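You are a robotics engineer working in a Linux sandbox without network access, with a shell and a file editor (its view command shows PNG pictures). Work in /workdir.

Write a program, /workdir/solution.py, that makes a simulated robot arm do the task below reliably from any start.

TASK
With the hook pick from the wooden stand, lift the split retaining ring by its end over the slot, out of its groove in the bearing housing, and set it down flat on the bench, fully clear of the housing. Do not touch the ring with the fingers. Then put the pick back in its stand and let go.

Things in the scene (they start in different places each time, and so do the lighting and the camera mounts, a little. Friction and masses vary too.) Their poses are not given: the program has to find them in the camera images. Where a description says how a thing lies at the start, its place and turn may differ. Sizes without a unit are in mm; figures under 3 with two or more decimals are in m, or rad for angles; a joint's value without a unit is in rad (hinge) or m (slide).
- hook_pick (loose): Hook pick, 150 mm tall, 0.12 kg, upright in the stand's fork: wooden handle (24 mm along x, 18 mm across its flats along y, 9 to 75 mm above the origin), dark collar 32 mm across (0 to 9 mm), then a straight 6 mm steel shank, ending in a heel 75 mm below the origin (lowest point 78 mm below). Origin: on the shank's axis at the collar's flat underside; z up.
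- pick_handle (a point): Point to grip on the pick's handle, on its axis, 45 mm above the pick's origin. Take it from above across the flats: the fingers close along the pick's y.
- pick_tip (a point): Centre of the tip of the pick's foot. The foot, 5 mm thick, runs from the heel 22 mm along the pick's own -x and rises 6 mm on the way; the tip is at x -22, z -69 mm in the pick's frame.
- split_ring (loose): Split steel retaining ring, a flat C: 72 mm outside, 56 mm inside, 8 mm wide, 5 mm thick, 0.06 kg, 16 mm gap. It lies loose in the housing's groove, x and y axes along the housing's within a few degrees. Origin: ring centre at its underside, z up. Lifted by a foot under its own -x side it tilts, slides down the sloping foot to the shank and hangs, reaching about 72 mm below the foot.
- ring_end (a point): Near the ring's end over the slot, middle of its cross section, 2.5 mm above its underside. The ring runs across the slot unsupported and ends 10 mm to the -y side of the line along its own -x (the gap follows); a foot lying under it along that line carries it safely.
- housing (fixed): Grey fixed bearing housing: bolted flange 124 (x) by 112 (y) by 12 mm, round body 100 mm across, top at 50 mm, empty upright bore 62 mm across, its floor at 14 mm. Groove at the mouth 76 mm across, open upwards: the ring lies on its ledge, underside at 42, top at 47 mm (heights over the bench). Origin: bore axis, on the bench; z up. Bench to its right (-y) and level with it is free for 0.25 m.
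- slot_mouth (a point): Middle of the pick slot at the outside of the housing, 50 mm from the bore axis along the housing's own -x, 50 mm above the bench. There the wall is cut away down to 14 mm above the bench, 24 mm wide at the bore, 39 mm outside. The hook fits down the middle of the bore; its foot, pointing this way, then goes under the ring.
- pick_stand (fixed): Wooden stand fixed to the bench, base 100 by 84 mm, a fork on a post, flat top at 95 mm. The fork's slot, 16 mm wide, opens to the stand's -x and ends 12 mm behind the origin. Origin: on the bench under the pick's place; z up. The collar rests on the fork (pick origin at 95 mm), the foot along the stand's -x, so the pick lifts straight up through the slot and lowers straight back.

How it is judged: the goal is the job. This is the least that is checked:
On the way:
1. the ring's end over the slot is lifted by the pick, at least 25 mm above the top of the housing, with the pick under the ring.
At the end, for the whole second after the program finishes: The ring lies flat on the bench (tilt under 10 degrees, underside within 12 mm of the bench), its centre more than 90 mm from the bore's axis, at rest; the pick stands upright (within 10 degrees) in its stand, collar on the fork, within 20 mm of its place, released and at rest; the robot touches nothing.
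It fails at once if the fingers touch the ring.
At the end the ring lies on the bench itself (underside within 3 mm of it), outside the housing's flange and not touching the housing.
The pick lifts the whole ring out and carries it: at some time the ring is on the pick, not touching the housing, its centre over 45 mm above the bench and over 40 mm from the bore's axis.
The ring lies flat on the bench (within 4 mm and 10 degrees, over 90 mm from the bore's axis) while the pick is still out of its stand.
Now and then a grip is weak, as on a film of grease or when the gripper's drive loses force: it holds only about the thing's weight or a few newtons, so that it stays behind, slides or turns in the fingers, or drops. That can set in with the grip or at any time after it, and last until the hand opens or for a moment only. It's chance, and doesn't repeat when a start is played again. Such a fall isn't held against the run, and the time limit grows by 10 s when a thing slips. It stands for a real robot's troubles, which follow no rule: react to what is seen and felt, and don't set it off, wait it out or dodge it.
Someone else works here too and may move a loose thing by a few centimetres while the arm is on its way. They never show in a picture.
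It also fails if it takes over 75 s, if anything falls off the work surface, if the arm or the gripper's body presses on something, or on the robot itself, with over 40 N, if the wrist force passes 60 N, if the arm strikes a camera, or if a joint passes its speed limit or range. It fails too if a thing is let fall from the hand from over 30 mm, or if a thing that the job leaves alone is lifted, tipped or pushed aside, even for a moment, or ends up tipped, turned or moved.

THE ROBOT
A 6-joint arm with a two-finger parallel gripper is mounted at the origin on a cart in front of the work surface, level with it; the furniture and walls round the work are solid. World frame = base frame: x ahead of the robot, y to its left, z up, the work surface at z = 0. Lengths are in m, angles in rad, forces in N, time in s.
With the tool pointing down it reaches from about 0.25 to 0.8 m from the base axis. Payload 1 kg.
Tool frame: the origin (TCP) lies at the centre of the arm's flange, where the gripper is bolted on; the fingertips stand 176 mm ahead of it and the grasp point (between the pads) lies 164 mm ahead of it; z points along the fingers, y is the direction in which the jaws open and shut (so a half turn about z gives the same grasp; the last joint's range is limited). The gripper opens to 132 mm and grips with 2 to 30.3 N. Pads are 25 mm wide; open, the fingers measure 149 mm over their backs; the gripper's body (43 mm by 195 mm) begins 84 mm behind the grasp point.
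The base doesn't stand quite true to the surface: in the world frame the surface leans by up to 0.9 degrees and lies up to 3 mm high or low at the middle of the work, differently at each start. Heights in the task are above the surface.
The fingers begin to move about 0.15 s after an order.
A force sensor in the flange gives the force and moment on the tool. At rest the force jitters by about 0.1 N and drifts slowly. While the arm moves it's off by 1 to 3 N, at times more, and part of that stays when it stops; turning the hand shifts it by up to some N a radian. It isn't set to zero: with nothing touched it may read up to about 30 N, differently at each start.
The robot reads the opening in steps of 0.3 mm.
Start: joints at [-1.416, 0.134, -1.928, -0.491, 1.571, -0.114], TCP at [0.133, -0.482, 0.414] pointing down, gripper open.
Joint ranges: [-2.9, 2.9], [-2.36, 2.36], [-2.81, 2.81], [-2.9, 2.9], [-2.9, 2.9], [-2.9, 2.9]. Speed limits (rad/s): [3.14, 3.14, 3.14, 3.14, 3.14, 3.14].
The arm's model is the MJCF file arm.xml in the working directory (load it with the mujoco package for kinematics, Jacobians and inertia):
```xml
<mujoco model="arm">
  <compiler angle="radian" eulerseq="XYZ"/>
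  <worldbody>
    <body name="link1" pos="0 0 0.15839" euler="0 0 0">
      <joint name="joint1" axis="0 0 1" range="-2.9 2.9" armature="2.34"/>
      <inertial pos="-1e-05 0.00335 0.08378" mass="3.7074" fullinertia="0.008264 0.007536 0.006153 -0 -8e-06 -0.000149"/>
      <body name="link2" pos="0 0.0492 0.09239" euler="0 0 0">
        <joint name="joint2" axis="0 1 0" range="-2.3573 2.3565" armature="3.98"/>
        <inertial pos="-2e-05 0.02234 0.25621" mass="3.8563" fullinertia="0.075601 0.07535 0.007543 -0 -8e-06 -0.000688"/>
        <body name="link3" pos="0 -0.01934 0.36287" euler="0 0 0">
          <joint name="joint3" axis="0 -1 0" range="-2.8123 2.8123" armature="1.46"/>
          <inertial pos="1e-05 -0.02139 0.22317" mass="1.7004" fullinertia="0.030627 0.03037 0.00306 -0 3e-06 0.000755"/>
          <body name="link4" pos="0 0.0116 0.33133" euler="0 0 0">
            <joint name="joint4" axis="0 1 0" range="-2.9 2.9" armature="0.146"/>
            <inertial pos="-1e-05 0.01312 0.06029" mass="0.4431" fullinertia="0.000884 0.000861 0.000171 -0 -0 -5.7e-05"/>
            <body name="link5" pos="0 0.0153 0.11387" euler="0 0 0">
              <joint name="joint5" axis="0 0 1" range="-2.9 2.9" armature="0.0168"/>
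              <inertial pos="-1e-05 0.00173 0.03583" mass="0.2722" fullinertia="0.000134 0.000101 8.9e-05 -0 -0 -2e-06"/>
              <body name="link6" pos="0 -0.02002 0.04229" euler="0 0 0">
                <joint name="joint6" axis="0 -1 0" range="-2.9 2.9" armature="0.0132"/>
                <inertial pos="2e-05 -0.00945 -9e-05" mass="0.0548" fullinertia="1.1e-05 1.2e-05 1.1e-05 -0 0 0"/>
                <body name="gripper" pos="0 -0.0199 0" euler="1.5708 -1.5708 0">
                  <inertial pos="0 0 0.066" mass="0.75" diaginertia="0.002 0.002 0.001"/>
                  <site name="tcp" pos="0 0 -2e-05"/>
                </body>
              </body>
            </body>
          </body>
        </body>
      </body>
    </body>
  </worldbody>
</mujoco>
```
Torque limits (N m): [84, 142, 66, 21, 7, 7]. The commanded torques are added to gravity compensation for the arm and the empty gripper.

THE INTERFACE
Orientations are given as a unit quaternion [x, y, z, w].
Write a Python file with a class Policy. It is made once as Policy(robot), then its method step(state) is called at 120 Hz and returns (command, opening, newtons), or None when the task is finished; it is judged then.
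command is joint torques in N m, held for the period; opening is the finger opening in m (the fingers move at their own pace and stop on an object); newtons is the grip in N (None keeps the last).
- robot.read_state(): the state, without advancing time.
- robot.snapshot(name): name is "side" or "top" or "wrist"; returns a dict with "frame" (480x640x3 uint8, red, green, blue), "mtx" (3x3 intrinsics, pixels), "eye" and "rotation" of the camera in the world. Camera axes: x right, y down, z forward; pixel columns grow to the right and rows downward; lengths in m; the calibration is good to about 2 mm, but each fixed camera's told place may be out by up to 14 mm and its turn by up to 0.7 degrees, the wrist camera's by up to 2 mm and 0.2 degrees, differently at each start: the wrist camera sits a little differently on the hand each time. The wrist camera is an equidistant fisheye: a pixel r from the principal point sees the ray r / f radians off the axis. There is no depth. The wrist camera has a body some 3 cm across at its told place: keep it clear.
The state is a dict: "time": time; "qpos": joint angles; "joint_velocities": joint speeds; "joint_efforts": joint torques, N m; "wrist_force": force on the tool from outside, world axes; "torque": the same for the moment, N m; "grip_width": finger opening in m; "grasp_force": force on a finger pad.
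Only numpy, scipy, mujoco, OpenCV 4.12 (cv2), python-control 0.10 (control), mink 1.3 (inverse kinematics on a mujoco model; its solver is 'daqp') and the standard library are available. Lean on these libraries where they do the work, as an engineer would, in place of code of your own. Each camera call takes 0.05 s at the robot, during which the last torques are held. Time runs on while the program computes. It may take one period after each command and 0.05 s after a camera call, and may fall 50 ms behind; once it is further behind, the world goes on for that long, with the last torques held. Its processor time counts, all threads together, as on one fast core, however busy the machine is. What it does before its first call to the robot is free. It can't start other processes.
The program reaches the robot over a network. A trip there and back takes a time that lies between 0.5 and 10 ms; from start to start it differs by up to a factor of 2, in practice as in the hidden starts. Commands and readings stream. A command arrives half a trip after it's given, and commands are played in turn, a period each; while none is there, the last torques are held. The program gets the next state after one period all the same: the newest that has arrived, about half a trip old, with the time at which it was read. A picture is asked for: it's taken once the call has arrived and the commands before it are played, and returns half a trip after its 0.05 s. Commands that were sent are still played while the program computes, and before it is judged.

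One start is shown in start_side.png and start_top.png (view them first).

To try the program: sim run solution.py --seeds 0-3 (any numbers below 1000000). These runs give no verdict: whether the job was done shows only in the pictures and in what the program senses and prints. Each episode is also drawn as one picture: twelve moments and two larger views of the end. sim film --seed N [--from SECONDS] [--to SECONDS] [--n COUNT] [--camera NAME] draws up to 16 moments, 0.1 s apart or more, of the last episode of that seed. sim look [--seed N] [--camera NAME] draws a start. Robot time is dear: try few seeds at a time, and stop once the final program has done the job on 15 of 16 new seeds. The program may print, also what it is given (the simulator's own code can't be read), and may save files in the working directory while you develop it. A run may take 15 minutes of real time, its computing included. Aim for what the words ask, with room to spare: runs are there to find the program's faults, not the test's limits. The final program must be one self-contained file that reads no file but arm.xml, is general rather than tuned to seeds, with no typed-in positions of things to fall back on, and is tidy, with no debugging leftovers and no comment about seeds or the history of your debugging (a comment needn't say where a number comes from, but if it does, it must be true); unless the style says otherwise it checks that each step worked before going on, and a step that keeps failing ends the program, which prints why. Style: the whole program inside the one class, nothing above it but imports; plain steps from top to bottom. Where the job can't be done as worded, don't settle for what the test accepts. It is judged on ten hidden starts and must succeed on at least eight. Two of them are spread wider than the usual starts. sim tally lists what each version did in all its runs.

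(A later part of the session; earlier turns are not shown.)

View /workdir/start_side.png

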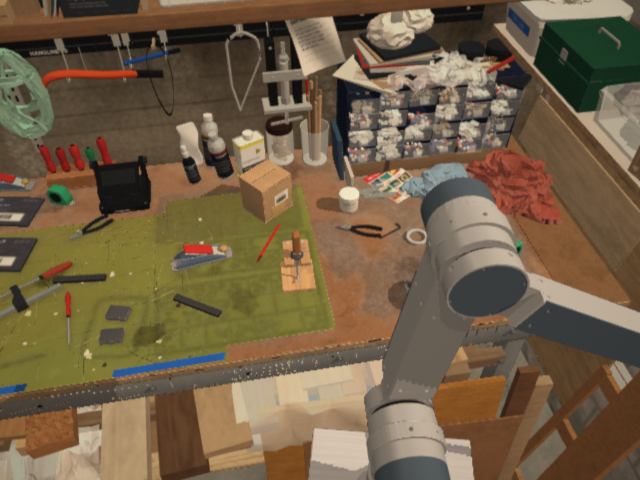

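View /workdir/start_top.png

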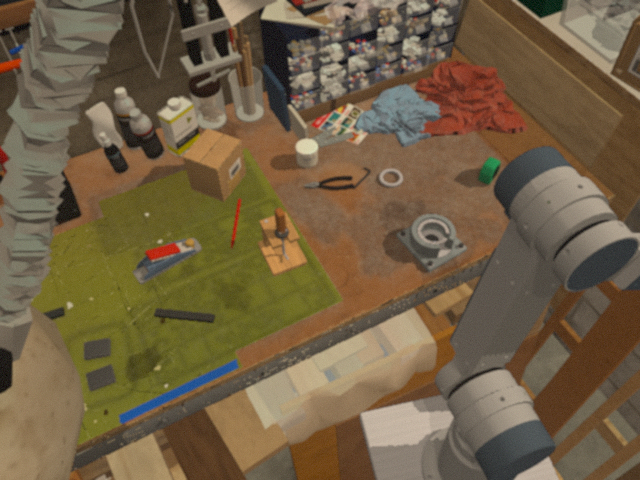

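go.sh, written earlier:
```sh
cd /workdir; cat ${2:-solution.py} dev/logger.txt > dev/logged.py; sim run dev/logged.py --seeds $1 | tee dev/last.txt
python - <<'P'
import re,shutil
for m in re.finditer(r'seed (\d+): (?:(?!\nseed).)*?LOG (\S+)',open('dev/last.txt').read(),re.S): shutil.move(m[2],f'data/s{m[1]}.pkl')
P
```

```bash
cd /workdir && cat -n solution.py | sed -n 1,420p
```

```bash
cd /workdir && cat -n solution.py | sed -n 421,900p
```

```bash
cd /workdir && cat dev/t16.py dev/ld.py dev/edit.py dev/gof.sh dev/go.sh; sim tally; ls looks | head -80
```

```text
     1	from itertools import product
     2	from types import SimpleNamespace
     3	
     4	import cv2
     5	import mink
     6	import mujoco
     7	import numpy as np
     8	from scipy.interpolate import CubicSpline
     9	from scipy.optimize import least_squares
    10	from scipy.spatial import ConvexHull
    11	from scipy.spatial.transform import Rotation, Slerp
    12	
    13	
    14	class Policy:
    15	    """Lifts the split ring out of its housing with the hook pick, lays it on the bench and puts the pick back.
    16	
    17	    Frames are 4x4 matrices. The hand's frame lies at the grasp point, z up the fingers, x towards the wrist camera.
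    18	    Steps that take time are generators which yield once per control period.
    19	    """
    20	
    21	    PERIOD = 1 / 120
    22	    BANDWIDTH = 20.0
    23	    DRY_FRICTION = np.array([3.6, 6.8, 3.0, 0.72, 0.27, 0.27])
    24	    VISCOUS_FRICTION = np.array([2.9, 4.0, 1.5, 0.25, 0.08, 0.08])
    25	    TORQUE_LIMITS = np.array([84, 142, 66, 21, 7, 7])
    26	    JOINT_SPEED = 1.8
    27	    ATTEMPTS = 6
    28	    WIDE_OPEN, GRIP_FORCE = 0.132, 30.0
    29	    HANDLE, HEEL = 0.045, -0.075  # heights in the pick's frame
    30	    TRAVEL_HEIGHT = 0.22  # of the empty hand, clear of the pick in its stand
    31	    SLIP = 0.0022  # shift of the pick in the fingers that counts as a slip
    32	    SHELF_HEIGHT = 0.35  # underside of the wall shelf
    33	    EDGE = 0.04  # change of log brightness per pixel that counts as an edge
    34	
    35	    class Setback(Exception):
    36	        """A step did not work."""
    37	
    38	    def __init__(self, robot):
    39	        self.robot = robot
    40	        self.model = mujoco.MjModel.from_xml_path("arm.xml")
    41	        self.model.opt.gravity[:] = 0
    42	        self.data = mujoco.MjData(self.model)
    43	        self.configuration = mink.Configuration(self.model)
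    44	        self.task = mink.FrameTask("tcp", "site", position_cost=1.0, orientation_cost=1.0)
    45	        self.hand_on_tool = self.pose(z=0.164, roll=np.pi)
    46	        self.build_parts()
    47	        self.state = robot.read_state()
    48	        self.target = np.array(self.state["qpos"])
    49	        self.target_speed, self.target_acceleration, self.integral = np.zeros((3, 6))
    50	        self.force = np.array(self.state["wrist_force"])
    51	        self.opening, self.parked = self.WIDE_OPEN, False
    52	        self.held = None  # the pick's frame in the hand's, while it is held
    53	        self.lost_at = None  # where the pick was last had, while it is neither held nor in its stand
    54	        self.ring_seen_at = None  # where the ring was last had, once it has left its groove
    55	        self.pick_turn = 0.0  # of the pick in its stand
    56	        self.weak_grip = self.bench_felt = self.ring_hooked = self.ring_down = False
    57	        self.job = self.run()
    58	
    59	    def step(self, state):
    60	        self.state = state
    61	        self.force += 0.3 * (state["wrist_force"] - self.force)
    62	        self.target_speed = self.target_acceleration = np.zeros(6)
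    63	        try:
    64	            next(self.job)
    65	        except StopIteration:
    66	            return None
    67	        except self.Setback as setback:
    68	            print(f"Giving up: {setback}")
    69	            return None
    70	        return self.torques(), self.opening, self.GRIP_FORCE
    71	
    72	    # ------------------------------------------------------------------ the job
    73	
    74	    def run(self):
    75	        yield from self.survey()
    76	        for _ in range(self.ATTEMPTS):
    77	            try:
    78	                yield from self.tidy_up()
    79	                if not self.ring_down:
    80	                    yield from self.take_pick()
    81	                    yield from self.feel_bench()
    82	                    yield from self.lift_ring()
    83	                    yield from self.lay_ring()
    84	                    yield from self.free_foot()
    85	                    yield from self.return_pick()
    86	                print("Done: the ring lies on the bench and the pick is in its stand")
    87	                return
    88	            except self.Setback as setback:
    89	                print(f"Setback at {self.state['time']:.1f} s: {setback}")
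    90	        raise self.Setback(f"{self.ATTEMPTS} attempts have failed")
    91	
    92	    def survey(self):
    93	        """Find housing and stand in the top camera, choose a place for the ring, then measure both from close by."""
    94	        top = yield from self.look("top")
    95	        reach = self.grid(np.arange(-0.27, 0.27, 0.007), np.arange(-0.62, 0.62, 0.007))
    96	        turns = [self.pose(x=0.57, yaw=yaw) for yaw in np.radians(np.arange(-78, 79, 13))]
    97	        housing, stand = (self.refine([top], part, self.search([top], part, turns, reach), (0, 1, 5))[0]
    98	                          for part in (self.housing_part, self.stand_part))
    99	        offset = self.free_spot(top, housing)
   100	        self.housing = yield from self.measure("housing", self.housing_part, housing, (-0.06, 0.1), (0, 1, 2, 5))
   101	        stand = yield from self.measure("stand", self.stand_part, stand, (-0.1, 0.0), range(6))
   102	        self.seat = self.pose(*self.apply(stand, (0, 0, 0.095)), self.yaw_of(stand))
   103	        self.stand = self.seat @ self.pose(z=-0.095)
   104	        self.spot = self.pose(*self.housing[:3, 3] + offset)
   105	
   106	    def measure(self, name, part, frame, sides, free):
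   107	        """Fit a fixed part in two wrist pictures taken from above it."""
   108	        views = []
   109	        for side in sides:
   110	            place = self.apply(self.upright(frame[:2, 3], self.TRAVEL_HEIGHT), (-0.035, side, 0))
   111	            yield from self.move(self.pose(*place, self.yaw_of(frame)))
   112	            views.append((yield from self.look()))
   113	            if len(views) == 1:
   114	                turns = [frame @ self.pose(yaw=yaw) for yaw in np.radians(np.arange(-12, 13, 4))]
   115	                near = np.arange(-0.045, 0.046, 0.002)
   116	                frame, _ = self.refine(views, part, self.search(views, part, turns, self.grid(near, near)), (0, 1, 2, 5))
   117	        frame, support = self.refine(views, part, frame, free)
   118	        if support < 0.4:
   119	            raise self.Setback(f"the {name} was not recognised")
   120	        return frame
   121	
   122	    def free_spot(self, view, housing):
   123	        """Offset from the housing to bare bench on its right, with room to lay the ring down towards the robot."""
   124	        cell = 0.002
   125	        offsets = self.grid(np.arange(-0.2, 0.2, cell), np.arange(-0.4, 0.0, cell)).reshape(200, 200, 3)
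   126	        tensor = self.sample(view.tensor, self.project(view, offsets + housing[:3, 3]))
   127	        ahead, right = offsets[..., 0], -offsets[..., 1]
   128	        bare = (np.sqrt(tensor[..., 0] + tensor[..., 2]) < 1.5 * self.EDGE) & (np.hypot(ahead, right) > 0.085)
   129	        _, regions = cv2.connectedComponents(np.uint8(bare), connectivity=4)
   130	        bench = regions == np.bincount(regions[bare & (abs(ahead) < 0.03) & (right < 0.25)]).argmax()
   131	        room = cv2.distanceTransform(np.pad(np.uint8(bench), 1), cv2.DIST_L2, 5)[1:-1, 1:-1] * cell
   132	        room = cv2.erode(room, np.ones((41, 1), np.uint8))
   133	        x, y = housing[0, 3] + ahead, housing[1, 3] - right
   134	        radius = np.hypot(x, y)
   135	        usable = (radius > 0.48) & (radius < 0.67) & (self.shelf_clearance(x, y) > 0.165)
   136	        merit = np.where(usable, room.clip(max=0.075) - 0.1 * np.hypot(radius - 0.62, right - 0.15) - 0.05 * abs(ahead), -1)
   137	        best = np.unravel_index(merit.argmax(), merit.shape)
   138	        if not usable[best] or room[best] < 0.045:
   139	            raise self.Setback("there is no room for the ring beside the housing")
   140	        return offsets[best]
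   141	
   142	    def take_pick(self):
   143	        """Grip the handle and lift the pick out of its stand."""
   144	        if np.linalg.norm(self.hand()[:2, 3] - self.seat[:2, 3]) > 0.05:
   145	            yield from self.move(self.seat @ self.pose(z=0.13))
   146	        self.opening = 0.07
   147	        for _ in range(2):  # the second look, from the gripping place, shows if the pick has been moved meanwhile
   148	            pick = yield from self.check_stand()
   149	            if not (yield from self.move(pick @ self.pose(z=self.HANDLE), speed=0.25, limit=10)):
   150	                yield from self.move(self.seat @ self.pose(z=0.13))
   151	                raise self.Setback("the fingers met something on their way to the handle")
   152	        yield from self.grip(self.pose(z=-self.HANDLE))
   153	        self.pick_turn = 0.0
   154	        for rise in (0.012, 0.103):
   155	            clear = yield from self.move_heel(self.seat @ self.pose(z=self.HEEL + rise), speed=0.2, limit=10)
   156	            yield from self.require_grip()
   157	            if not clear:
   158	                raise self.Setback("the pick caught in its stand")
   159	
   160	    def feel_bench(self):
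   161	        """Touch the bench with the heel where the ring is to go: laying it down needs that height exactly."""
   162	        if self.bench_felt:
   163	            return
   164	        yield from self.move_heel(self.spot @ self.pose(z=0.125))
   165	        yield from self.require_grip()
   166	        yield from self.move_heel(self.spot @ self.pose(z=0.014), speed=0.25, limit=7)
   167	        touched = not (yield from self.move_heel(self.spot @ self.pose(z=-0.007), speed=0.025, limit=4))
   168	        height = self.heel()[2, 3] - 0.003
   169	        yield from self.move_heel(self.spot @ self.pose(z=0.085), speed=0.3)
   170	        yield from self.require_grip()
   171	        if not touched or abs(height - self.spot[2, 3]) > 0.009:
   172	            raise self.Setback("the bench was not felt where it should be")
   173	        self.spot[2, 3], self.bench_felt = height, True
   174	
   175	    def lift_ring(self):
   176	        """Put the foot under the ring, turned a little away from its gap, and lift until the ring hangs free."""
   177	        def heel(x, z):
   178	            return self.housing @ self.pose(yaw=np.radians(-9)) @ self.pose(x, 0, z)
   179	
   180	        yield from self.move_heel(heel(0.008, 0.085))
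   181	        yield from self.require_grip()
   182	        way_in = [heel(0.008, 0.085), heel(0.008, 0.026), heel(-0.022, 0.026), heel(-0.022, 0.048)]
   183	        for done, goal in enumerate(way_in[1:], 1):
   184	            free = yield from self.move_heel(goal, speed=0.1, limit=7)
   185	            if not (yield from self.check_grip()) or not free:
   186	                yield from self.back_out(way_in[:done])
   187	                raise self.Setback("the grip is not sound" if free else "the hook met something in the housing")
   188	        self.ring_seen_at = self.housing[:2, 3]
   189	        yield from self.move_heel(heel(-0.022, 0.135), speed=0.1, limit=12)
   190	        yield from self.check_grip()
   191	        if self.ring_in_groove(self.view) and not self.ring_on_hook(self.view):
   192	            self.ring_seen_at = None
   193	            raise self.Setback("the ring stayed in its groove")
   194	        self.ring_hooked = True
   195	
   196	    def lay_ring(self):
   197	        """Trail the hanging ring onto the bench until it lies with only its near side on the foot."""
   198	        self.ring_seen_at = self.spot[:2, 3]
   199	        yield from self.move_heel(self.spot @ self.pose(0.08, 0, 0.135), speed=0.22)
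   200	        yield from self.check_grip()
   201	        yield from self.move_heel(self.spot @ self.pose(0.08, 0, 0.072), speed=0.14, limit=9)
   202	        yield from self.check_grip()
   203	        # Touch down briskly and at a shallow angle: a ring left standing on its rim rolls its gap round to the foot.
   204	        sweep = [(0.055, 0.0635), (0.03, 0.0595), (0.005, 0.0535), (-0.02, 0.042), (-0.039, 0.026), (-0.05, 0.008)]
   205	        yield from self.move_heel(*(self.spot @ self.pose(x, 0, z) for x, z in sweep), speed=0.24, limit=9)
   206	        yield from self.check_grip()
   207	
   208	    def free_foot(self):
   209	        """Slope the foot down, so that the ring slides off it, and draw it back into the ring's hole."""
   210	        def heel(x, tilt, rise=0.0):
   211	            drop = max(0.022 * np.sin(tilt) - 0.006 * np.cos(tilt), 0.0)
   212	            return self.spot @ self.pose(x, 0, 0.006 + drop + rise, pitch=-tilt)
   213	
   214	        for x, tilt in ((-0.05, np.radians(35)), (-0.017, np.radians(42))):
   215	            yield from self.move_heel(heel(x, tilt), speed=0.3, limit=9)
   216	            if not (yield from self.check_grip()):
   217	                tilt = np.arcsin(self.heel()[2, 0])
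   218	            yield from self.move_heel(heel(x + 0.033, tilt), speed=0.08, limit=7)
   219	            yield from self.check_grip()
   220	            ring = self.find_ring(self.view, self.heel()[:2, 3], 0.05)
   221	            if ring is None or ring[0, 3] - self.apply(self.heel(), (-0.022, 0, 0.006))[0] < 0.025:
   222	                break
   223	        yield from self.move_heel(heel(x + 0.031, tilt, 0.025), speed=0.15)
   224	        yield from self.move_heel(self.spot @ self.pose(x, 0, 0.125))
   225	        yield from self.check_grip()
   226	        self.ring_down = self.clear_of_housing(self.find_ring(self.view, self.spot[:2, 3], 0.1))
   227	        self.ring_hooked = not self.ring_down and self.ring_on_hook(self.view)
   228	        if not self.ring_down:
   229	            raise self.Setback("the ring is not seen lying clear of the housing")
   230	
   231	    def return_pick(self):
   232	        """Lower the pick onto the fork, let go and see that it stands."""
   233	        heel = self.heel()
   234	        below_fork = self.seat[2, 3] - heel[2, 3]
   235	        if below_fork > 0 and np.linalg.norm(heel[:2, 3] - self.seat[:2, 3]) < 0.02:
   236	            way = [heel, self.seat @ self.pose(z=self.HEEL + 0.006, yaw=self.pick_turn)]
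   237	        else:
   238	            if below_fork > -0.012:
   239	                yield from self.move_heel(self.pose(z=below_fork + 0.028) @ heel)
   240	            self.pick_turn, way = self.choose_way_into_stand()
   241	            yield from self.move_heel(way[0])
   242	            yield from self.check_grip()
   243	        for done, goal in enumerate(way[1:], 1):
   244	            if not (yield from self.move_heel(goal, speed=0.2, limit=8)):
   245	                yield from self.back_out(way[:done])
   246	                raise self.Setback("the pick met something on its way into the stand")
   247	        yield from self.check_grip()
   248	        yield from self.move_heel(way[-1] @ self.pose(z=-0.011), speed=0.03, limit=3)
   249	        if np.linalg.norm(self.apply(self.heel(), (0, 0, -self.HEEL)) - self.seat[:3, 3]) > 0.011:
   250	            yield from self.back_out(way)
   251	            raise self.Setback("the collar did not come down on the fork")
   252	        self.held, self.opening = None, 0.06
   253	        yield from self.wait(0.4)
   254	        yield from self.move(self.hand() @ self.pose(z=0.09), speed=0.3)
   255	        if self.hand()[2, 2] < 0.95:
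   256	            yield from self.move(self.upright(self.seat[:2, 3], self.TRAVEL_HEIGHT + 0.01))
   257	        yield from self.check_stand()
   258	
   259	    def choose_way_into_stand(self):
   260	        """The pick's turn and the heel's way: down through the slot, or in by its mouth if the pick is held aslant."""
   261	        if self.held[2, 2] > 0.8 and self.held[1, 1] > 0.95:
   262	            return 0.0, [self.seat @ self.pose(z=z) for z in (0.028, self.HEEL + 0.006)]
   263	        for turn in np.radians([0, 30, -30, 60, -60, 90, -90]):
   264	            way = [self.seat @ self.pose(x, 0, z, turn)
   265	                   for x, z in ((-0.046, 0.028), (-0.046, self.HEEL + 0.006), (0.0, self.HEEL + 0.006))]
   266	            if self.reachable(way, self.held @ self.pose(z=self.HEEL)):
   267	                return turn, way
   268	        raise self.Setback("the stand cannot be reached with this hold on the pick")
   269	
   270	    def back_out(self, way):
   271	        for goal in reversed(way):
   272	            yield from self.move_heel(goal, speed=0.12, limit=15)
   273	
   274	    # ------------------------------------------------------------------ checks
   275	
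   276	    def check_stand(self):
   277	        """The frame of the pick standing in its fork."""
   278	        view = yield from self.look()
   279	        view.blockers.append((self.stand_part, self.stand))
   280	        turns = [self.seat @ self.pose(yaw=self.pick_turn + yaw) for yaw in np.radians(np.arange(-40, 41, 10))]
   281	        shifts = self.grid(np.arange(-0.034, 0.011, 0.001), np.arange(-0.007, 0.008, 0.001)) @ self.seat[:3, :3].T
   282	        pick, support = self.refine([view], self.pick_part, self.search([view], self.pick_part, turns, shifts), (0, 1, 5))
   283	        if support < 0.55:
   284	            self.lost_at = self.seat[:2, 3]
   285	            raise self.Setback("the pick is not in its stand")
   286	        return pick
   287	
   288	    def grip(self, expected):
   289	        """Close the fingers and measure how the pick sits in them."""
   290	        self.opening = 0.0
   291	        yield from self.wait(0.6)
   292	        self.held, self.lost_at, self.weak_grip = expected, None, False
   293	        self.require_pick_in_hand()
   294	        view = yield from self.look()
   295	        self.held, _ = self.fit_in_hand(view, expected)
   296	
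   297	    def fit_in_hand(self, view, guess):
   298	        """The pick's frame in the hand and its support; between the pads it can only slide and turn about their axis."""
   299	        hand = self.hand()
   300	
   301	        def fit(pitches, slides):
   302	            frames = [hand @ self.pose(pitch=pitch) @ guess @ self.pose(z=slide)
   303	                      for pitch, slide in product(np.radians(pitches), slides)]
   304	            shifts = self.grid(np.arange(-0.008, 0.0081, 0.0005), [0], np.arange(-0.012, 0.0121, 0.001)) @ hand[:3, :3].T
   305	            return self.refine([view], self.pick_part, self.search([view], self.pick_part, frames, shifts), (0, 1, 2, 4), hand)
   306	
   307	        fits = [self.refine([view], self.pick_part, hand @ guess, (0, 1, 2, 4), hand), fit(np.arange(-6, 6.1, 1.5), [0.0])]
   308	        pick, support = self.closest([view], fits)
   309	        if support < 0.7 or self.shift(pick, hand @ guess) > self.SLIP:
   310	            pick, support = self.closest([view], [*fits, fit(np.arange(-45, 46, 3), (-0.03, -0.012, 0.012))])
   311	        return (np.linalg.inv(hand) @ pick if support > 0.5 else guess), support
   312	
   313	    def shift(self, pick, other):
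   314	        ends = [(0, 0, self.HEEL), (0, 0, self.HANDLE)]
   315	        return np.linalg.norm(self.apply(pick, ends) - self.apply(other, ends), axis=1).max()
   316	
   317	    def closest(self, views, fits):
   318	        """Of several fits of the pick, the one that follows the edges most closely."""
   319	        return max(fits, key=lambda fit: self.support(views, self.pick_part, fit[0], 0.5) + fit[1])
   320	
   321	    def check_grip(self):
   322	        """Follow the pick if it has shifted in the fingers; False if it has, or if the grip has lost its force."""
   323	        self.view = yield from self.look()
   324	        self.require_pick_in_hand()
   325	        seen, support = self.fit_in_hand(self.view, self.held)
   326	        shift = self.shift(seen, self.held)
   327	        if shift > self.SLIP:
   328	            print(f"The pick has shifted {1000 * shift:.0f} mm in the fingers at {self.state['time']:.1f} s")
   329	            self.held = seen
   330	        self.view.blockers.append((self.pick_part, self.hand() @ self.held))
   331	        sound = shift <= self.SLIP and support > 0.5 and self.state["grasp_force"] > 0.4 * self.GRIP_FORCE
   332	        self.weak_grip |= not sound
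   333	        return sound
   334	
   335	    def require_grip(self):
   336	        if not (yield from self.check_grip()):
   337	            raise self.Setback("the grip is not sound")
   338	
   339	    def require_pick_in_hand(self):
   340	        if self.state["grip_width"] < 0.012:
   341	            self.held, self.ring_hooked, self.lost_at = None, False, self.hand()[:2, 3]
   342	            raise self.Setback("the pick is not in the hand")
   343	
   344	    def ring_in_groove(self, view):
   345	        seats = self.grid(*[np.arange(-0.002, 0.0021, 0.0005)] * 2)
   346	        ring = self.search([view], self.ring_part, [self.housing @ self.pose(z=0.042)], seats)
   347	        return self.support([view], self.ring_part, ring) > 0.68
   348	
   349	    def ring_on_hook(self, view):
   350	        foot = self.heel() @ self.pose(-0.009, 0, 0.004)
   351	        hangs = [foot @ self.pose(yaw=yaw, pitch=np.pi / 2 + swing) @ self.pose(x=0.028)
   352	                 for yaw, swing in np.radians(list(product(range(-15, 16, 3), range(-9, 10, 3))))]
   353	        shifts = self.grid(*[np.arange(-0.005, 0.0051, 0.001)] * 2)
   354	        return self.support([view], self.ring_part, self.search([view], self.ring_part, hangs, shifts)) > 0.5
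   355	
   356	    def find_ring(self, view, near, reach):
   357	        """The frame of the ring lying flat on the bench within reach of a place, or None."""
   358	        steps = np.arange(-reach, reach, 0.003)
   359	        shifts = self.grid(steps, steps)
   360	        shifts = shifts[np.linalg.norm(shifts[:, :2] + near - self.housing[:2, 3], axis=1) > 0.06]
   361	        ring = self.search([view], self.ring_part, [self.pose(*near, self.spot[2, 3])], shifts)
   362	        ring, support = self.refine([view], self.ring_part, ring, (0, 1))
   363	        return ring if support > 0.6 else None
   364	
   365	    def clear_of_housing(self, ring):
   366	        if ring is None:
   367	            return False
   368	        centre = self.apply(np.linalg.inv(self.housing), ring[:3, 3])[:2]
   369	        return np.linalg.norm((abs(centre) - (0.062, 0.056)).clip(min=0)) > 0.037
   370	
   371	    # ------------------------------------------------------------------ recovery
   372	
   373	    def tidy_up(self):
   374	        """After a setback: get the pick back into its stand, and see if the ring has come down where it may stay."""
   375	        if self.ring_hooked:
   376	            yield from self.lay_ring()
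   377	            yield from self.free_foot()
   378	        if self.lost_at is not None:
   379	            yield from self.fetch_pick()
   380	        if self.held is not None:
   381	            yield from self.return_pick()
   382	        if self.ring_seen_at is not None and not self.ring_down:
   383	            view = yield from self.look_over(self.ring_seen_at, 0.28)
   384	            self.ring_down = self.clear_of_housing(self.find_ring(view, self.ring_seen_at, 0.22))
   385	            if not self.ring_down:
   386	                if not self.ring_in_groove((yield from self.look_over(self.housing[:2, 3], self.TRAVEL_HEIGHT))):
   387	                    raise self.Setback("the ring is neither in its groove nor flat on the bench, clear of the housing")
   388	                self.ring_seen_at = None
   389	
   390	    def hover(self, place, height, side=0.0):
   391	        """The upright hand with its camera as nearly over a place as the arm's reach and the shelf allow."""
   392	        x, y, _ = self.apply(self.upright(place, height), (min(-0.05, 0.7 - np.linalg.norm(place)), 0, 0))
   393	        y += max(0.0, 0.15 + abs(side) - self.shelf_clearance(x, y))
   394	        return self.upright((x, y), height) @ self.pose(y=side)
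   395	
   396	    def look_over(self, place, height, side=0.0):
   397	        self.opening = self.WIDE_OPEN
   398	        yield from self.move(self.hover(place, height, side))
   399	        return (yield from self.look())
   400	
   401	    def fetch_pick(self):
   402	        """Find the fallen pick and take it up aslant, so that the hand can then stand it upright."""
   403	        yield from self.move(self.pose(z=max(0.2 - self.hand()[2, 3], 0.03)) @ self.hand())
   404	        if np.linalg.norm(self.lost_at - self.seat[:2, 3]) < 0.06:
   405	            yield from self.look_over(self.seat[:2, 3], self.TRAVEL_HEIGHT)
   406	            try:
   407	                yield from self.check_stand()
   408	                self.lost_at = None
   409	                return
   410	            except self.Setback:
   411	                pass
   412	        pick, ring = yield from self.find_fallen_pick()
   413	        way = self.choose_hold(pick, ring)
   414	        self.opening = 0.05
   415	        for goal in way[:-1]:
   416	            yield from self.move(goal)
   417	        if not (yield from self.move(way[-1], speed=0.12, limit=8)) and self.hand()[2, 3] > way[-1][2, 3] + 0.006:
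   418	            for goal in way[-2::-1]:
   419	                yield from self.move(goal)
   420	            raise self.Setback("the fingers met something on their way to the fallen pick")
```

```text
   421	        yield from self.grip(np.linalg.inv(self.hand()) @ pick)
   422	        if pick[2, 2] > 0.3:  # propped up, perhaps with its foot under the ring: draw it out lengthwise
   423	            yield from self.move(self.pose(*0.025 * pick[:3, 2] + (0, 0, 0.004)) @ self.hand(), speed=0.08, limit=10)
   424	        for goal in way[-2::-1]:
   425	            yield from self.move(goal, speed=0.35)
   426	        yield from self.move(self.hover(0.9 * way[0][:2, 3], 0.26))
   427	        view = yield from self.look()
   428	        self.require_pick_in_hand()
   429	        rolled = [self.refine([view], self.pick_part, self.hand() @ self.held @ self.pose(yaw=roll), range(6))
   430	                  for roll in np.radians([0, -25, 25, -50, 50])]
   431	        self.held = np.linalg.inv(self.hand()) @ self.closest([view], rolled)[0]
   432	
   433	    def lying(self, place, yaw, slope, roll):
   434	        """The pick with its grip point over a place and its handle sloping down along yaw; its lower end rests."""
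   435	        height = self.spot[2, 3] + 0.011 + max(0.03 * np.sin(slope), -0.12 * np.sin(slope))
   436	        return self.pose(*place, height, yaw, np.pi / 2 + slope) @ self.pose(z=-self.HANDLE, yaw=roll)
   437	
   438	    def spot_fallen_pick(self, view, near):
   439	        """Rough frame of the lying pick and its support: an orange handle, a grey collar and the right outline."""
   440	        def orange(points):
   441	            colour = self.sample(blurred, self.project(view, points)[None])[0]
   442	            return np.minimum(colour[:, 1] / 2.0, colour[:, 2] / 1.2)
   443	
   444	        blurred = cv2.blur(view.colour, (5, 5))
   445	        shifts = self.grid(np.arange(-0.21, 0.21, 0.003), np.arange(-0.27, 0.27, 0.003))
   446	        shifts = shifts[np.argsort(-orange(shifts + (*near, 0.02)))[:2000]]
   447	        frames = [self.lying(near, *np.radians(turn)) for turn in product(range(0, 360, 6), (5, 22), [45])]
   448	        distinct = []
   449	        for frame in self.rank([view], self.pick_part, frames, shifts):
   450	            grey_collar = orange(self.apply(frame, [(0, 0, 0), (0, 0, 0.004)])).min() < 0.12
   451	            if grey_collar and all(self.shift(frame, other) > 0.04 for other in distinct):
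   452	                distinct.append(frame)
   453	        return self.closest([view], [self.settle([view], frame, 0.008, (4, 17, 32)) for frame in distinct[:3] or frames[:1]])
   454	
   455	    def settle(self, views, rough, reach, slopes):
   456	        """Fit the lying pick within reach of a rough frame, without settling which way its foot points."""
   457	        place, yaw = self.apply(rough, (0, 0, self.HANDLE))[:2], np.arctan2(rough[1, 2], rough[0, 2])
   458	        frames = [self.lying(place, yaw + turn, slope, roll)
   459	                  for turn, slope, roll in np.radians(list(product(range(-6, 7, 2), slopes, (0, 90))))]
   460	        near = np.arange(-reach, reach, 0.002)
   461	        pick = self.search(views, self.pick_part, frames, self.grid(near, near, (-0.006, 0.003, 0.012)))
   462	        return self.refine(views, self.pick_part, pick, range(6))
   463	
   464	    def fit_fallen_pick(self, views, rough):
   465	        pick, _ = self.settle(views, rough, 0.024, (-52, -40, -28, -12, 4, 17, 32))
   466	        pick, _ = self.closest(views, [self.refine(views, self.pick_part, pick @ self.pose(z=along), range(5))
   467	                                       for along in (0.0, -0.004, 0.004)])
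   468	        fits = [self.refine(views, self.pick_part, pick @ self.pose(yaw=roll), range(6))
   469	                for roll in np.radians(np.arange(0, 360, 45))]
   470	        return max(fits, key=lambda fit: fit[1] + 0.5 * self.support(views, self.foot_part, fit[0]))
   471	
   472	    def find_fallen_pick(self):
   473	        """The frames of the fallen pick and of the ring, if that lies near it."""
   474	        for scale in (1.0, 0.75, 1.2):
   475	            view = yield from self.look_over(scale * self.lost_at, 0.3)
   476	            rough, support = self.spot_fallen_pick(view, scale * self.lost_at)
   477	            if support < 0.5:
   478	                continue
   479	            views = []
   480	            for side in (-0.09, 0.09):
   481	                views.append((yield from self.look_over(rough[:2, 3], self.TRAVEL_HEIGHT, side)))
   482	            pick, support = self.fit_fallen_pick(views, rough)
   483	            if support > 0.6:
   484	                self.lost_at = pick[:2, 3]
   485	                return pick, self.find_ring(views[-1], pick[:2, 3], 0.12)
   486	        raise self.Setback("the fallen pick was not found")
   487	
   488	    def choose_hold(self, pick, ring):
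   489	        """The hand's way down to the lying pick, leaning as far towards the handle's end as there is room."""
   490	        boxes = [(self.stand, (-0.044, -0.044, 0.06, 0.044, 0.012)), (self.stand, (-0.032, -0.035, 0.055, 0.035, 0.1)),
   491	                 (self.housing, (-0.064, -0.058, 0.064, 0.058, 0.018)), (self.housing, (-0.05, -0.05, 0.05, 0.05, 0.055))]
   492	        if ring is not None:
   493	            boxes.append((ring, (-0.038, -0.038, 0.038, 0.038, 0.015)))
   494	        hull = np.vstack([self.grid((-0.0125, 0.0125), (-0.036, -0.012, 0.012, 0.036), np.linspace(-0.012, 0.08, 7)),
   495	                          self.grid((-0.024, 0.024), np.linspace(-0.1, 0.1, 9), (0.08, 0.12, 0.16)),
   496	                          self.grid((0.05, 0.085), (-0.02, 0.02), (0.125,))])
   497	        yaw = np.arctan2(pick[1, 2], pick[0, 2])
   498	        for lean, turn, along in product(np.radians([45, 33, 20, 0]), (np.pi, 0.0), (0.04, 0.058)):
   499	            x, y, z = self.apply(pick, (0, 0, along))
   500	            lowest = self.spot[2, 3] + 0.004 + 0.012 * np.cos(lean) + 0.0125 * np.sin(lean)
   501	            hand = self.pose(x, y, max(z, lowest), yaw + turn, -lean if turn else lean)
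   502	            blocked = False
   503	            for frame, (x0, y0, x1, y1, top) in boxes:
   504	                points = self.apply(np.linalg.inv(frame) @ hand, hull)
   505	                blocked |= np.all((points > (x0, y0, -1)) & (points < (x1, y1, top)), axis=1).any()
   506	            aside = 0.15 - self.shelf_clearance(*self.apply(hand, (0, 0, 0.25))[:2])
   507	            way = [self.pose(z=0.14) @ hand, hand]
   508	            if aside > 0:
   509	                way = [self.pose(0, aside, 0.14) @ hand, self.pose(0, aside, 0.07) @ hand, self.pose(z=0.06) @ hand, hand]
   510	            if not blocked and self.reachable(way, np.eye(4)):
   511	                return way
   512	        raise self.Setback("there is no room to grip the fallen pick")
   513	
   514	    # ------------------------------------------------------------------ motion
   515	
   516	    def hand(self, joints=None):
   517	        """The hand's frame at the given joint angles, by default the measured ones."""
   518	        self.configuration.update(self.state["qpos"] if joints is None else joints)
   519	        return self.configuration.get_transform_frame_to_world("tcp", "site").as_matrix() @ self.hand_on_tool
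   520	
   521	    @staticmethod
   522	    def shelf_clearance(x, y):
   523	        """Distance in plan from the front of the wall shelf that overhangs the bench's right end."""
   524	        return (y - 0.27 * x + 0.58) / np.hypot(1, 0.27)
   525	
   526	    def heel(self):
   527	        return self.hand() @ self.held @ self.pose(z=self.HEEL)
   528	
   529	    def solve(self, hand, joints):
   530	        """Joint angles near the given ones that put the hand at a frame; None if out of reach or the wrist gets too low."""
   531	        self.configuration.update(joints)
   532	        self.task.set_target(mink.SE3.from_matrix(hand @ np.linalg.inv(self.hand_on_tool)))
   533	        for _ in range(12):
   534	            if np.linalg.norm(self.task.compute_error(self.configuration)) < 1e-5:
   535	                joints = self.configuration.q.copy()
   536	                in_range = np.all(abs(joints) < self.model.jnt_range[:, 1] - 0.08)
   537	                return joints if in_range and self.configuration.data.xpos[1:, 2].min() > 0.09 else None
   538	            self.configuration.integrate_inplace(mink.solve_ik(self.configuration, [self.task], 1.0, "daqp", 1e-6), 1.0)
   539	        return None
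   540	
   541	    def torques(self):
   542	        """Computed-torque control with friction and payload feed-forward; only the payload while parked."""
   543	        speed = self.target_speed
   544	        error = self.target - 1.5 * self.PERIOD * speed - self.state["qpos"]
   545	        self.data.qpos[:], self.data.qvel[:] = self.state["qpos"], speed
   546	        mujoco.mj_forward(self.model, self.data)
   547	        inertia, jacobian = np.zeros((6, 6)), np.zeros((3, 6))
   548	        mujoco.mj_fullM(self.model, self.data, inertia)
   549	        mujoco.mj_jacSite(self.model, self.data, jacobian, None, 0)
   550	        payload = jacobian[2] * (0.0 if self.held is None else 1.2)
   551	        if self.parked:
   552	            self.integral = np.zeros(6)
   553	            return payload
   554	        spring = inertia @ error * self.BANDWIDTH ** 2
   555	        damper = inertia @ (speed - self.PERIOD * self.target_acceleration - self.state["joint_velocities"]) * 1.6 * self.BANDWIDTH
   556	        self.integral = (self.integral + 4 * self.PERIOD * spring).clip(-0.3 * self.DRY_FRICTION, 0.3 * self.DRY_FRICTION)
   557	        friction = self.DRY_FRICTION * np.tanh((speed + 10 * error) / 0.01) + self.VISCOUS_FRICTION * speed
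   558	        total = inertia @ self.target_acceleration + self.data.qfrc_bias + spring + damper + self.integral + friction + payload
   559	        return total.clip(-self.TORQUE_LIMITS, self.TORQUE_LIMITS)
   560	
   561	    def plan(self, frames, carried, joints):
   562	        """Joint angles along a smooth path of a frame carried by the hand, and its length; no angles if out of reach."""
   563	        frames = np.array(frames)
   564	        turns = Rotation.from_matrix(frames[:, :3, :3])
   565	        legs = np.hypot(np.linalg.norm(np.diff(frames[:, :3, 3], axis=0), axis=1), 0.3 * (turns[1:] * turns[:-1].inv()).magnitude())
   566	        knots = np.r_[0, np.cumsum(legs + 1e-6)]
   567	        stations = np.linspace(0, knots[-1], 2 * len(frames) + int(knots[-1] / 0.04))[1:]
   568	        path = [joints]
   569	        for place, turn in zip(CubicSpline(knots, frames[:, :3, 3])(stations), Slerp(knots, turns)(stations).as_matrix()):
   570	            frame = self.pose(*place)
   571	            frame[:3, :3] = turn
   572	            path.append(self.solve(frame @ np.linalg.inv(carried), path[-1]))
   573	            if path[-1] is None:
   574	                return None, knots[-1]
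   575	        return np.array(path), knots[-1]
   576	
   577	    def reachable(self, goals, carried):
   578	        path = [self.target]
   579	        for goal in goals:
   580	            path, _ = self.plan([self.hand(path[-1]) @ carried, goal], carried, path[-1])
   581	            if path is None:
   582	                return False
   583	            if not all(self.misses_shelf(joints) for joints in path[1:]):
   584	                return False
   585	        return True
   586	
   587	    def misses_shelf(self, joints):
   588	        hand, links = self.hand(joints), self.configuration.data.xpos
   589	        arm = np.vstack([np.linspace(links[3], links[4], 5), links[5:], self.apply(hand, (0, 0, 0.25))])
   590	        corners = self.apply(hand, [(0, -0.1, 0.16), (0, 0.1, 0.16), (0.075, 0, 0.15)])
   591	        return all(np.hypot(self.shelf_clearance(x, y).clip(min=0), (self.SHELF_HEIGHT - z).clip(min=0)).min() > margin
   592	                   for (x, y, z), margin in ((arm.T, 0.075), (corners.T, 0.035)))
   593	
   594	    def move(self, *goals, speed=0.55, limit=20.0, carried=np.eye(4)):
   595	        """Take a frame carried by the hand through the goals; False if a force over the limit stops it."""
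   596	        path, length = self.plan([self.hand(self.target) @ carried, *goals], carried, self.target)
   597	        if path is None:
   598	            raise self.Setback("a place is out of the arm's reach")
   599	        spline = CubicSpline(np.linspace(0, 1, len(path)), path)
   600	        steepest = abs(np.diff(path, axis=0)).max() * (len(path) - 1)
   601	        gently = self.weak_grip and self.held is not None and not self.ring_hooked
   602	        duration = max(1.875 * length / speed, 1.875 * steepest / self.JOINT_SPEED,
   603	                       np.sqrt(5.77 * length / (0.6 if gently else 1.45)), 0.2)  # peaks of a minimum-jerk move
   604	        phase = np.linspace(0, 1, int(duration / self.PERIOD) + 1)
   605	        angles = spline(10 * phase ** 3 - 15 * phase ** 4 + 6 * phase ** 5)
   606	        speeds = np.gradient(angles, self.PERIOD, axis=0)
   607	        unloaded = self.force.copy()
   608	        for setpoint in zip(angles, speeds, np.gradient(speeds, self.PERIOD, axis=0)):
   609	            if self.held is not None and self.state["grip_width"] < 0.012:
   610	                yield from self.stop()
   611	                self.require_pick_in_hand()
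   612	            if np.linalg.norm(self.force - unloaded) > limit:
   613	                yield from self.stop()
   614	                return False
   615	            self.target, self.target_speed, self.target_acceleration = setpoint
   616	            yield
   617	        return True
   618	
   619	    def stop(self):
   620	        """Brake along the present direction of travel."""
   621	        self.target, speed = np.array(self.state["qpos"]), np.array(self.state["joint_velocities"])
   622	        count = int(abs(speed).max() / (8 * self.PERIOD))
   623	        for left in range(count, 0, -1):
   624	            self.target_speed, self.target_acceleration = speed * left / count, -speed / (count * self.PERIOD)
   625	            self.target = self.target + self.PERIOD * self.target_speed
   626	            yield
   627	        yield from self.wait(0.1)
   628	
   629	    def move_heel(self, *goals, **options):
   630	        return (yield from self.move(*goals, carried=self.held @ self.pose(z=self.HEEL), **options))
   631	
   632	    def wait(self, seconds):
   633	        for _ in range(round(seconds / self.PERIOD)):
   634	            yield
   635	
   636	    def look(self, camera="wrist"):
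   637	        """Take a picture with the arm parked on its joint friction, so that it stays put while the program thinks."""
   638	        yield from self.wait(0.08)
   639	        self.parked = True
   640	        yield from self.wait(0.025)
   641	        self.parked = False
   642	        view = self.make_view(self.robot.snapshot(camera), fisheye=camera == "wrist")
   643	        hand, gap = self.hand(), self.state["grip_width"] / 2 + 0.0085
   644	        view.blockers = [(self.hand_part, hand), *((self.finger_part, hand @ self.pose(y=y)) for y in (-gap, gap))]
   645	        return view
   646	
   647	    # ------------------------------------------------------------------ geometry
   648	
   649	    @staticmethod
   650	    def pose(x=0.0, y=0.0, z=0.0, yaw=0.0, pitch=0.0, roll=0.0):
   651	        frame = np.eye(4)
   652	        frame[:3, :3] = Rotation.from_euler("ZYX", [yaw, pitch, roll]).as_matrix()
   653	        frame[:3, 3] = x, y, z
   654	        return frame
   655	
   656	    def upright(self, place, height):
   657	        """The hand pointing straight down over a place, its camera away from the base."""
   658	        return self.pose(*place, height, np.arctan2(place[1], place[0]))
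   659	
   660	    @staticmethod
   661	    def apply(frame, points):
   662	        return np.asarray(points) @ frame[:3, :3].T + frame[:3, 3]
   663	
   664	    @staticmethod
   665	    def yaw_of(frame):
   666	        return np.arctan2(frame[1, 0], frame[0, 0])
   667	
   668	    @staticmethod
   669	    def grid(xs, ys, zs=(0.0,)):
   670	        return np.array(list(product(xs, ys, zs)), float)
   671	
   672	    @staticmethod
   673	    def circle(radius, z, x=0.0, y=0.0, start=0.0, stop=2 * np.pi, count=25):
   674	        angles = np.linspace(start, stop, count)
   675	        return np.c_[x + radius * np.cos(angles), y + radius * np.sin(angles), np.full(count, z)]
   676	
   677	    def rounded(self, centres, radius):
   678	        """Corner points of the convex solid that wraps equal balls at the given centres."""
   679	        ball = np.vstack([self.circle(radius * np.cos(a), radius * np.sin(a), count=13)
   680	                          for a in np.linspace(-np.pi / 2, np.pi / 2, 7)])
   681	        return np.vstack([ball + centre for centre in centres])
   682	
   683	    @staticmethod
   684	    def make_part(solids, marks=()):
   685	        """Edge model of a part from convex solids and polylines on its surface, given in mm."""
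   686	        edges, planes = [], []
   687	        for corners in solids:
   688	            hull = ConvexHull(np.asarray(corners) / 1000)
   689	            planes.append(np.unique(hull.equations.round(7), axis=0))
   690	            for face, neighbours in enumerate(hull.neighbors):
   691	                for corner, other in enumerate(neighbours):
   692	                    normals = hull.equations[[face, other], :3]
   693	                    if other > face and normals[0] @ normals[1] < 0.9999:
   694	                        edges.append((*hull.points[np.delete(hull.simplices[face], corner)], normals))
   695	        for line in marks:
   696	            line = np.asarray(line) / 1000
   697	            edges += [(a, b, np.array([[0, 0, 1.0], [0, 0, -1.0]])) for a, b in zip(line, line[1:])]
   698	        points, spans, faces = [], [], []
   699	        for a, b, normals in edges:
   700	            count = max(1, round(np.linalg.norm(b - a) / 0.004))
   701	            points += [a + (b - a) * (i + 0.5) / count for i in range(count)]
   702	            spans += [(b - a) / count] * count
   703	            faces += [normals] * count
   704	        return SimpleNamespace(points=np.array(points), spans=np.array(spans), faces=np.array(faces), planes=planes)
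   705	
   706	    def build_parts(self):
   707	        """Sizes are from the task's description; those it leaves out were measured in wrist pictures."""
   708	        box, circle = self.grid, self.circle
   709	        slot = [[(-28.6, 12 * side, 42), (-46, 19.5 * side, 50)] for side in (-1, 1)]
   710	        self.housing_part = self.make_part(
   711	            [box((-62, 62), (-56, 56), (0, 12))],
   712	            [circle(50, 50, start=-2.74, stop=2.74, count=41), circle(38, 50, start=-2.74, stop=2.74, count=33),
   713	             circle(17, 14), *slot, *(circle(5.5, 18, x, y, count=9) for x, y in product((-51, 51), (-46, 46)))])
   714	        self.stand_part = self.make_part(
   715	            [box((-42, 58), (-42, 42), (0, 10)), box((34, 52), (-27, 27), (10, 87)), box((12, 52), (-32, 32), (87, 95)),
   716	             box((-29, 12), (8, 32), (87, 95)), box((-29, 12), (-32, -8), (87, 95))],
   717	            [circle(4.3, 96, 43, y, count=9) for y in (-18, 18)])
   718	        foot = self.rounded([(0, 0, -75), (-22, 0, -69)], 2.5)
   719	        self.foot_part = self.make_part([foot])
   720	        self.pick_part = self.make_part(
   721	            [self.rounded(box((-7, 7), (-4, 4), (14, 70)), 5), box((-12, 12), (-9, 9), (16, 17.5)),
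   722	             np.vstack([circle(12, 0), circle(15.2, 1.5), circle(15.2, 5.5), circle(10, 9)]),
   723	             self.rounded([(0, 0, 0), (0, 0, -75)], 3), foot])
   724	        self.hand_part = self.make_part([box((-21.5, 21.5), (-97.5, 97.5), (84, 140))])
   725	        self.finger_part = self.make_part([box((-12.5, 12.5), (-7, 7), (-12, 84))])
   726	        self.ring_part = self.make_part([], [circle(28, 5, count=37), circle(36, 5, count=49)])
   727	
   728	    # ------------------------------------------------------------------ vision
   729	
   730	    def make_view(self, shot, fisheye):
   731	        """A picture with its camera and the structure tensor of its brightness and colour edges."""
   732	        red, green, blue = cv2.split(np.log(cv2.GaussianBlur(np.float32(shot["frame"]), (0, 0), 0.8) + 15))
   733	        colour = cv2.merge([0.6 * green, 2.0 * (red - green), 1.2 * (green - blue)])
   734	        dx, dy = (cv2.Sobel(colour, cv2.CV_32F, *order, scale=1 / 8) for order in ((1, 0), (0, 1)))
   735	        xx, xy, yy = (np.einsum("ijk,ijk->ij", a, b) for a, b in ((dx, dx), (dx, dy), (dy, dy)))
   736	        direction = cv2.merge([xx - yy, 2 * xy]) / (xx + yy + self.EDGE ** 2)[..., None]
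   737	        return SimpleNamespace(
   738	            colour=colour, tensor=cv2.merge([xx, xy, yy]), direction=cv2.GaussianBlur(direction, (0, 0), 1.2),
   739	            eye=np.array(shot["eye"]), axes=Rotation.from_quat(shot["rotation"]).as_matrix(),
   740	            mtx=np.array(shot["mtx"]), fisheye=fisheye, blockers=[])
   741	
   742	    @staticmethod
   743	    def project(view, points):
   744	        x, y, z = np.moveaxis((points - view.eye.astype(points.dtype)) @ view.axes.astype(points.dtype), -1, 0)
   745	        if view.fisheye:
   746	            radius = np.sqrt(x * x + y * y) + 1e-9
   747	            scale = np.arctan2(radius, z) / radius
   748	        else:
   749	            scale = 1 / z
   750	        (fx, _, cx), (_, fy, cy), _ = view.mtx.tolist()
   751	        return np.stack([fx * scale * x + cx, fy * scale * y + cy], -1)
   752	
   753	    @staticmethod
   754	    def sample(image, pixels):
   755	        return cv2.remap(image, np.float32(pixels), None, cv2.INTER_LINEAR)
   756	
   757	    def hidden(self, view, points, part, frame):
   758	        """Which world points lie behind the solids of a part."""
   759	        to_part = np.linalg.inv(frame)
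   760	        eye = self.apply(to_part, view.eye)
   761	        rays = self.apply(to_part, points) - eye
   762	        covered = np.zeros(len(points), bool)
   763	        for planes in part.planes:
   764	            rate = rays @ planes[:, :3].T + 1e-12
   765	            crossing = -(planes[:, :3] @ eye + planes[:, 3] + 0.0003) / rate
   766	            enter = np.where(rate < 0, crossing, 0).max(1)
   767	            covered |= enter < np.where(rate > 0, crossing, 1).min(1).clip(max=1)
   768	        return covered
   769	
   770	    def outline(self, view, part, frame):
   771	        """Visible edge points of a part (world), their normals in the picture and their lengths in pixels."""
   772	        sight = self.apply(np.linalg.inv(frame), view.eye) - part.points
   773	        front = np.einsum("nfk,nk->nf", part.faces, sight) > 0
   774	        sharp = np.einsum("nk,nk->n", part.faces[:, 0], part.faces[:, 1]) < 0.3
   775	        chosen = (front[:, 0] != front[:, 1]) | (sharp & front[:, 0])
   776	        points, spans = self.apply(frame, part.points[chosen]), part.spans[chosen] @ frame[:3, :3].T
   777	        pixels = self.project(view, points)
   778	        along = self.project(view, points + spans) - pixels
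   779	        lengths = np.linalg.norm(along, axis=1) + 1e-9
   780	        seen = np.all((pixels > 3) & (pixels < (636, 476)), axis=1)
   781	        for blocker in [(part, frame), *view.blockers]:
   782	            seen &= ~self.hidden(view, points, *blocker)
   783	        return points[seen], (along[:, ::-1] * (1, -1) / lengths[:, None])[seen], lengths[seen]
   784	
   785	    def search(self, views, part, frames, shifts):
   786	        """The frame, moved by one of the shifts, at which the part's outline best follows the pictures' edges."""
   787	        return self.rank(views, part, frames, shifts)[0]
   788	
   789	    def rank(self, views, part, frames, shifts):
   790	        """Each frame moved by the shift that suits it best, the best match first."""
   791	        ranking = []
   792	        for frame in frames:
   793	            outlines = [(view, *self.outline(view, part, frame)) for view in views]
   794	            candidates = np.float32(shifts)
   795	            for count in (36, 240):
   796	                scores = sum(self.agreement(*outline, candidates, count) for outline in outlines)
   797	                candidates = candidates[np.argsort(-scores)[:150]]
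   798	            ranking.append((scores.max(), self.pose(*candidates[0]) @ frame))
   799	        return [frame for _, frame in sorted(ranking, key=lambda entry: -entry[0])]
   800	
   801	    def agreement(self, view, points, normals, lengths, shifts, count):
   802	        """For each shift, how well the picture's edges run along the outline at evenly spread points of it."""
   803	        if len(points) < 20:
   804	            return np.zeros(len(shifts))
   805	        some = np.searchsorted(lengths.cumsum(), (np.arange(count) + 0.5) * lengths.sum() / count)
   806	        x, y = np.float32(normals[some].T)
   807	        found = self.sample(view.direction, self.project(view, shifts[:, None] + np.float32(points[some])))
   808	        return found.reshape(len(shifts), -1) @ np.c_[x * x - y * y, 2 * x * y].ravel() / count
   809	
   810	    def match_edges(self, view, part, frame, reach):
   811	        """For the outline: points, normals, lengths, the nearby edge's pixel, its distance and its strength."""
   812	        points, normals, lengths = self.outline(view, part, frame)
   813	        if not len(points):
   814	            return points, normals, lengths, normals, lengths, lengths
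   815	        offsets = np.arange(-reach - 0.5, reach + 1, 0.5)
   816	        pixels = self.project(view, points)
   817	        tensor = self.sample(view.tensor, pixels[:, None] + offsets[:, None] * normals[:, None])
   818	        across = np.c_[normals[:, 0] ** 2, 2 * normals[:, 0] * normals[:, 1], normals[:, 1] ** 2]
   819	        profile = np.sqrt(np.einsum("nok,nk->no", tensor, across).clip(min=0))
   820	        before, here, after = profile[:, :-2], profile[:, 1:-1], profile[:, 2:]
   821	        strength = (here >= before) * (here > after) * here ** 2 / (here ** 2 + self.EDGE ** 2)
   822	        peak = np.arange(len(points)), (strength * np.exp(-(offsets[1:-1] / reach) ** 2)).argmax(1)
   823	        bend = (2 * here - before - after)[peak].clip(min=1e-6)
   824	        distance = offsets[1:-1][peak[1]] + (0.25 * (after - before)[peak] / bend).clip(-0.25, 0.25)
   825	        return points, normals, lengths, pixels + distance[:, None] * normals, distance, strength[peak]
   826	
   827	    def refine(self, views, part, frame, free, axes=None):
   828	        """Fit the free ones of x, y, z, roll, pitch, yaw (about the axes, or its own); the frame and its support."""
   829	        def moved(values):
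   830	            change = np.zeros(6)
   831	            change[list(free)] = values
   832	            pivot = frame if axes is None else axes
   833	            return pivot @ self.pose(*change[:3] / 1000, *change[:2:-1] / 50) @ np.linalg.inv(pivot) @ frame
   834	
   835	        def residuals(values):
   836	            shift = moved(values) @ np.linalg.inv(frame)
   837	            errors = [((self.project(view, self.apply(shift, points)) - edges) * normals).sum(1) * weights
   838	                      for view, points, normals, edges, weights in matches]
   839	            return np.concatenate([*errors, 0.1 * values])
   840	
   841	        for reach in (6, 5, 4, 3, 2, 2):
   842	            matches = []
   843	            for view in views:
   844	                points, normals, lengths, edges, distance, strength = self.match_edges(view, part, frame, reach)
   845	                weights = np.sqrt(lengths * strength / (1 + (2 * distance / reach) ** 2))
   846	                matches.append((view, points, normals, edges, weights))
   847	            frame = moved(least_squares(residuals, np.zeros(len(free)), loss="soft_l1", max_nfev=4).x)
   848	        return frame, self.support(views, part, frame)
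   849	
   850	    def support(self, views, part, frame, tolerance=1.2):
   851	        """The share of the part's outline that lies on edges in the pictures."""
   852	        found, total = 0.0, 1e-9
   853	        for view in views:
   854	            _, _, lengths, _, distance, strength = self.match_edges(view, part, frame, 2)
   855	            found += lengths @ ((abs(distance) < tolerance) & (strength > 0.3))
   856	            total += lengths.sum()
   857	        return found / total
```

```text
exec(open('dev/ld.py').read())
O=[]
for s,k in (('12b',16),('6b',10),(11,11)):
    log,pics,notes,fr=load(s); vars(v).update(fr); W=[view(p) for p in pics[k:k+3]]
    t=time.time(); r,su=v.spot_fallen_pick(W[0],pics[k]['hand'][:2,3]+(.05,0)); f,su=v.fit_fallen_pick(W[1:],r); print(s,fmt(f),f[:3,2],f[:3,0],su,time.time()-t); O+=[draw(w,[(v.pick_part,f)],100,3) for w in W]
tile(O,3,'m.png')
import sys,pickle,numpy as np,cv2,time; sys.path.insert(0,'.')
from solution import Policy,Rotation
v=Policy.__new__(Policy); v.build_parts()
np.set_printoptions(suppress=True,linewidth=170,precision=3)
def fmt(f): return np.r_[f[:3,3]*1e3,np.degrees(Rotation.from_matrix(f[:3,:3]).as_euler('ZYX'))].round(1)
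def load(s): return pickle.load(open(f'data/s{s}.pkl','rb'))
def view(p):
    w=v.make_view(p,p['fisheye']); h=p['hand']; g=p['width']/2+.0085; w.frame=p['frame']
    w.blockers=[(v.hand_part,h)]+[(v.finger_part,h@v.pose(y=y)) for y in (-g,g)]; return w
def draw(w,items,half=80,s=4):
    c=np.mean([v.project(w,v.apply(f,p.points)).mean(0) for p,f in items[:1]],0); o=np.clip(c-half,0,[640-2*half,480-2*half]).astype(int)
    im=cv2.resize(np.uint8(255*(w.frame[o[1]:o[1]+2*half,o[0]:o[0]+2*half,::-1]/255)**.75),None,fx=s,fy=s,interpolation=cv2.INTER_CUBIC)
    for p,f in items:
        for u in v.project(w,v.outline(w,p,f)[0]): cv2.circle(im,tuple(np.round((u-o+.5)*s-.5).astype(int).tolist()),1,(0,0,255),-1)
    return im
def tile(I,n,name):
    I=list(I)
    while len(I)%n: I.append(I[0]*0)
    cv2.imwrite(name,np.vstack([np.hstack(I[i:i+n]) for i in range(0,len(I),n)]))
s=open('/workdir/solution.py').read()
def rep(a,b):
    global s
    assert s.count(a)==1,(a,s.count(a)); s=s.replace(a,b)
def between(a,b,new):
    global s
    i=s.index(a); j=s.index(b,i); s=s[:i]+new+s[j:]
def save(): open('/workdir/solution.py','w').write(s)
cd /workdir; cat solution.py dev/logger.txt dev/fault.txt | sed "s/__PLAN__/[$2]/" > dev/faulty.py; echo 0 > data/count; sim run dev/faulty.py --seeds $1 | tee dev/last.txt
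python - <<'P'
import re,shutil
for m in re.finditer(r'seed (\d+): (?:(?!\nseed).)*?LOG (\S+)',open('dev/last.txt').read(),re.S): shutil.move(m[2],f'data/s{m[1]}.pkl')
P
cd /workdir; cat ${2:-solution.py} dev/logger.txt > dev/logged.py; sim run dev/logged.py --seeds $1 | tee dev/last.txt
python - <<'P'
import re,shutil
for m in re.finditer(r'seed (\d+): (?:(?!\nseed).)*?LOG (\S+)',open('dev/last.txt').read(),re.S): shutil.move(m[2],f'data/s{m[1]}.pkl')
P
versions 1-7: 10 runs
version 8, dev/faulty.py: 1 runs, on seeds 8; peak wrist force 3 N, highest fall 82 mm, largest shift of a thing to be left alone 0 mm
version 9, dev/faulty.py: 1 runs, on seeds 6; peak wrist force 32 N, highest fall 89 mm, largest shift of a thing to be left alone 0 mm
version 10, dev/faulty.py: 1 runs, on seeds 7; peak wrist force 16 N, highest fall 20 mm, largest shift of a thing to be left alone 0 mm
version 11, dev/faulty.py: 1 runs, on seeds 8; peak wrist force 3 N, highest fall 88 mm, largest shift of a thing to be left alone 0 mm
version 12, dev/probe3.py: 1 runs, on seeds 2; peak wrist force 1 N, highest fall 0 mm, largest shift of a thing to be left alone 0 mm
version 13, dev/faulty.py: 1 runs, on seeds 6; peak wrist force 2 N, highest fall 90 mm, largest shift of a thing to be left alone 0 mm
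version 14, dev/faulty.py: 1 runs, on seeds 7; peak wrist force 3 N, highest fall 12 mm, largest shift of a thing to be left alone 62 mm
version 15, dev/faulty.py: 1 runs, on seeds 6; peak wrist force 2 N, highest fall 101 mm, largest shift of a thing to be left alone 0 mm
version 16, dev/faulty.py: 1 runs, on seeds 9; peak wrist force 4 N, highest fall 21 mm, largest shift of a thing to be left alone 0 mm
version 17, dev/faulty.py: 1 runs, on seeds 10; peak wrist force 6 N, highest fall 529 mm, largest shift of a thing to be left alone 0 mm
version 18, dev/faulty.py: 1 runs, on seeds 11; peak wrist force 3 N, highest fall 90 mm, largest shift of a thing to be left alone 0 mm
version 19, dev/faulty.py: 1 runs, on seeds 12; peak wrist force 7 N, highest fall 15 mm, largest shift of a thing to be left alone 0 mm
The program as it stands hasn't run.
top_0.pkl
top_0.png
top_1.pkl
top_1.png
top_10.pkl
top_10.png
top_11.pkl
top_11.png
top_12.pkl
top_12.png
top_13.pkl
top_13.png
top_14.pkl
top_14.png
top_15.pkl
top_15.png
top_16.pkl
top_16.png
top_17.pkl
top_17.png
top_18.pkl
top_18.png
top_19.pkl
top_19.png
top_2.pkl
top_2.png
top_20.pkl
top_20.png
top_21.pkl
top_21.png
top_22.pkl
top_22.png
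top_23.pkl
top_23.png
top_3.pkl
top_3.png
top_4.pkl
top_4.png
top_5.pkl
top_5.png
top_6.pkl
top_6.png
top_7.pkl
top_7.png
top_8.pkl
top_8.png
top_9.pkl
top_9.png
```

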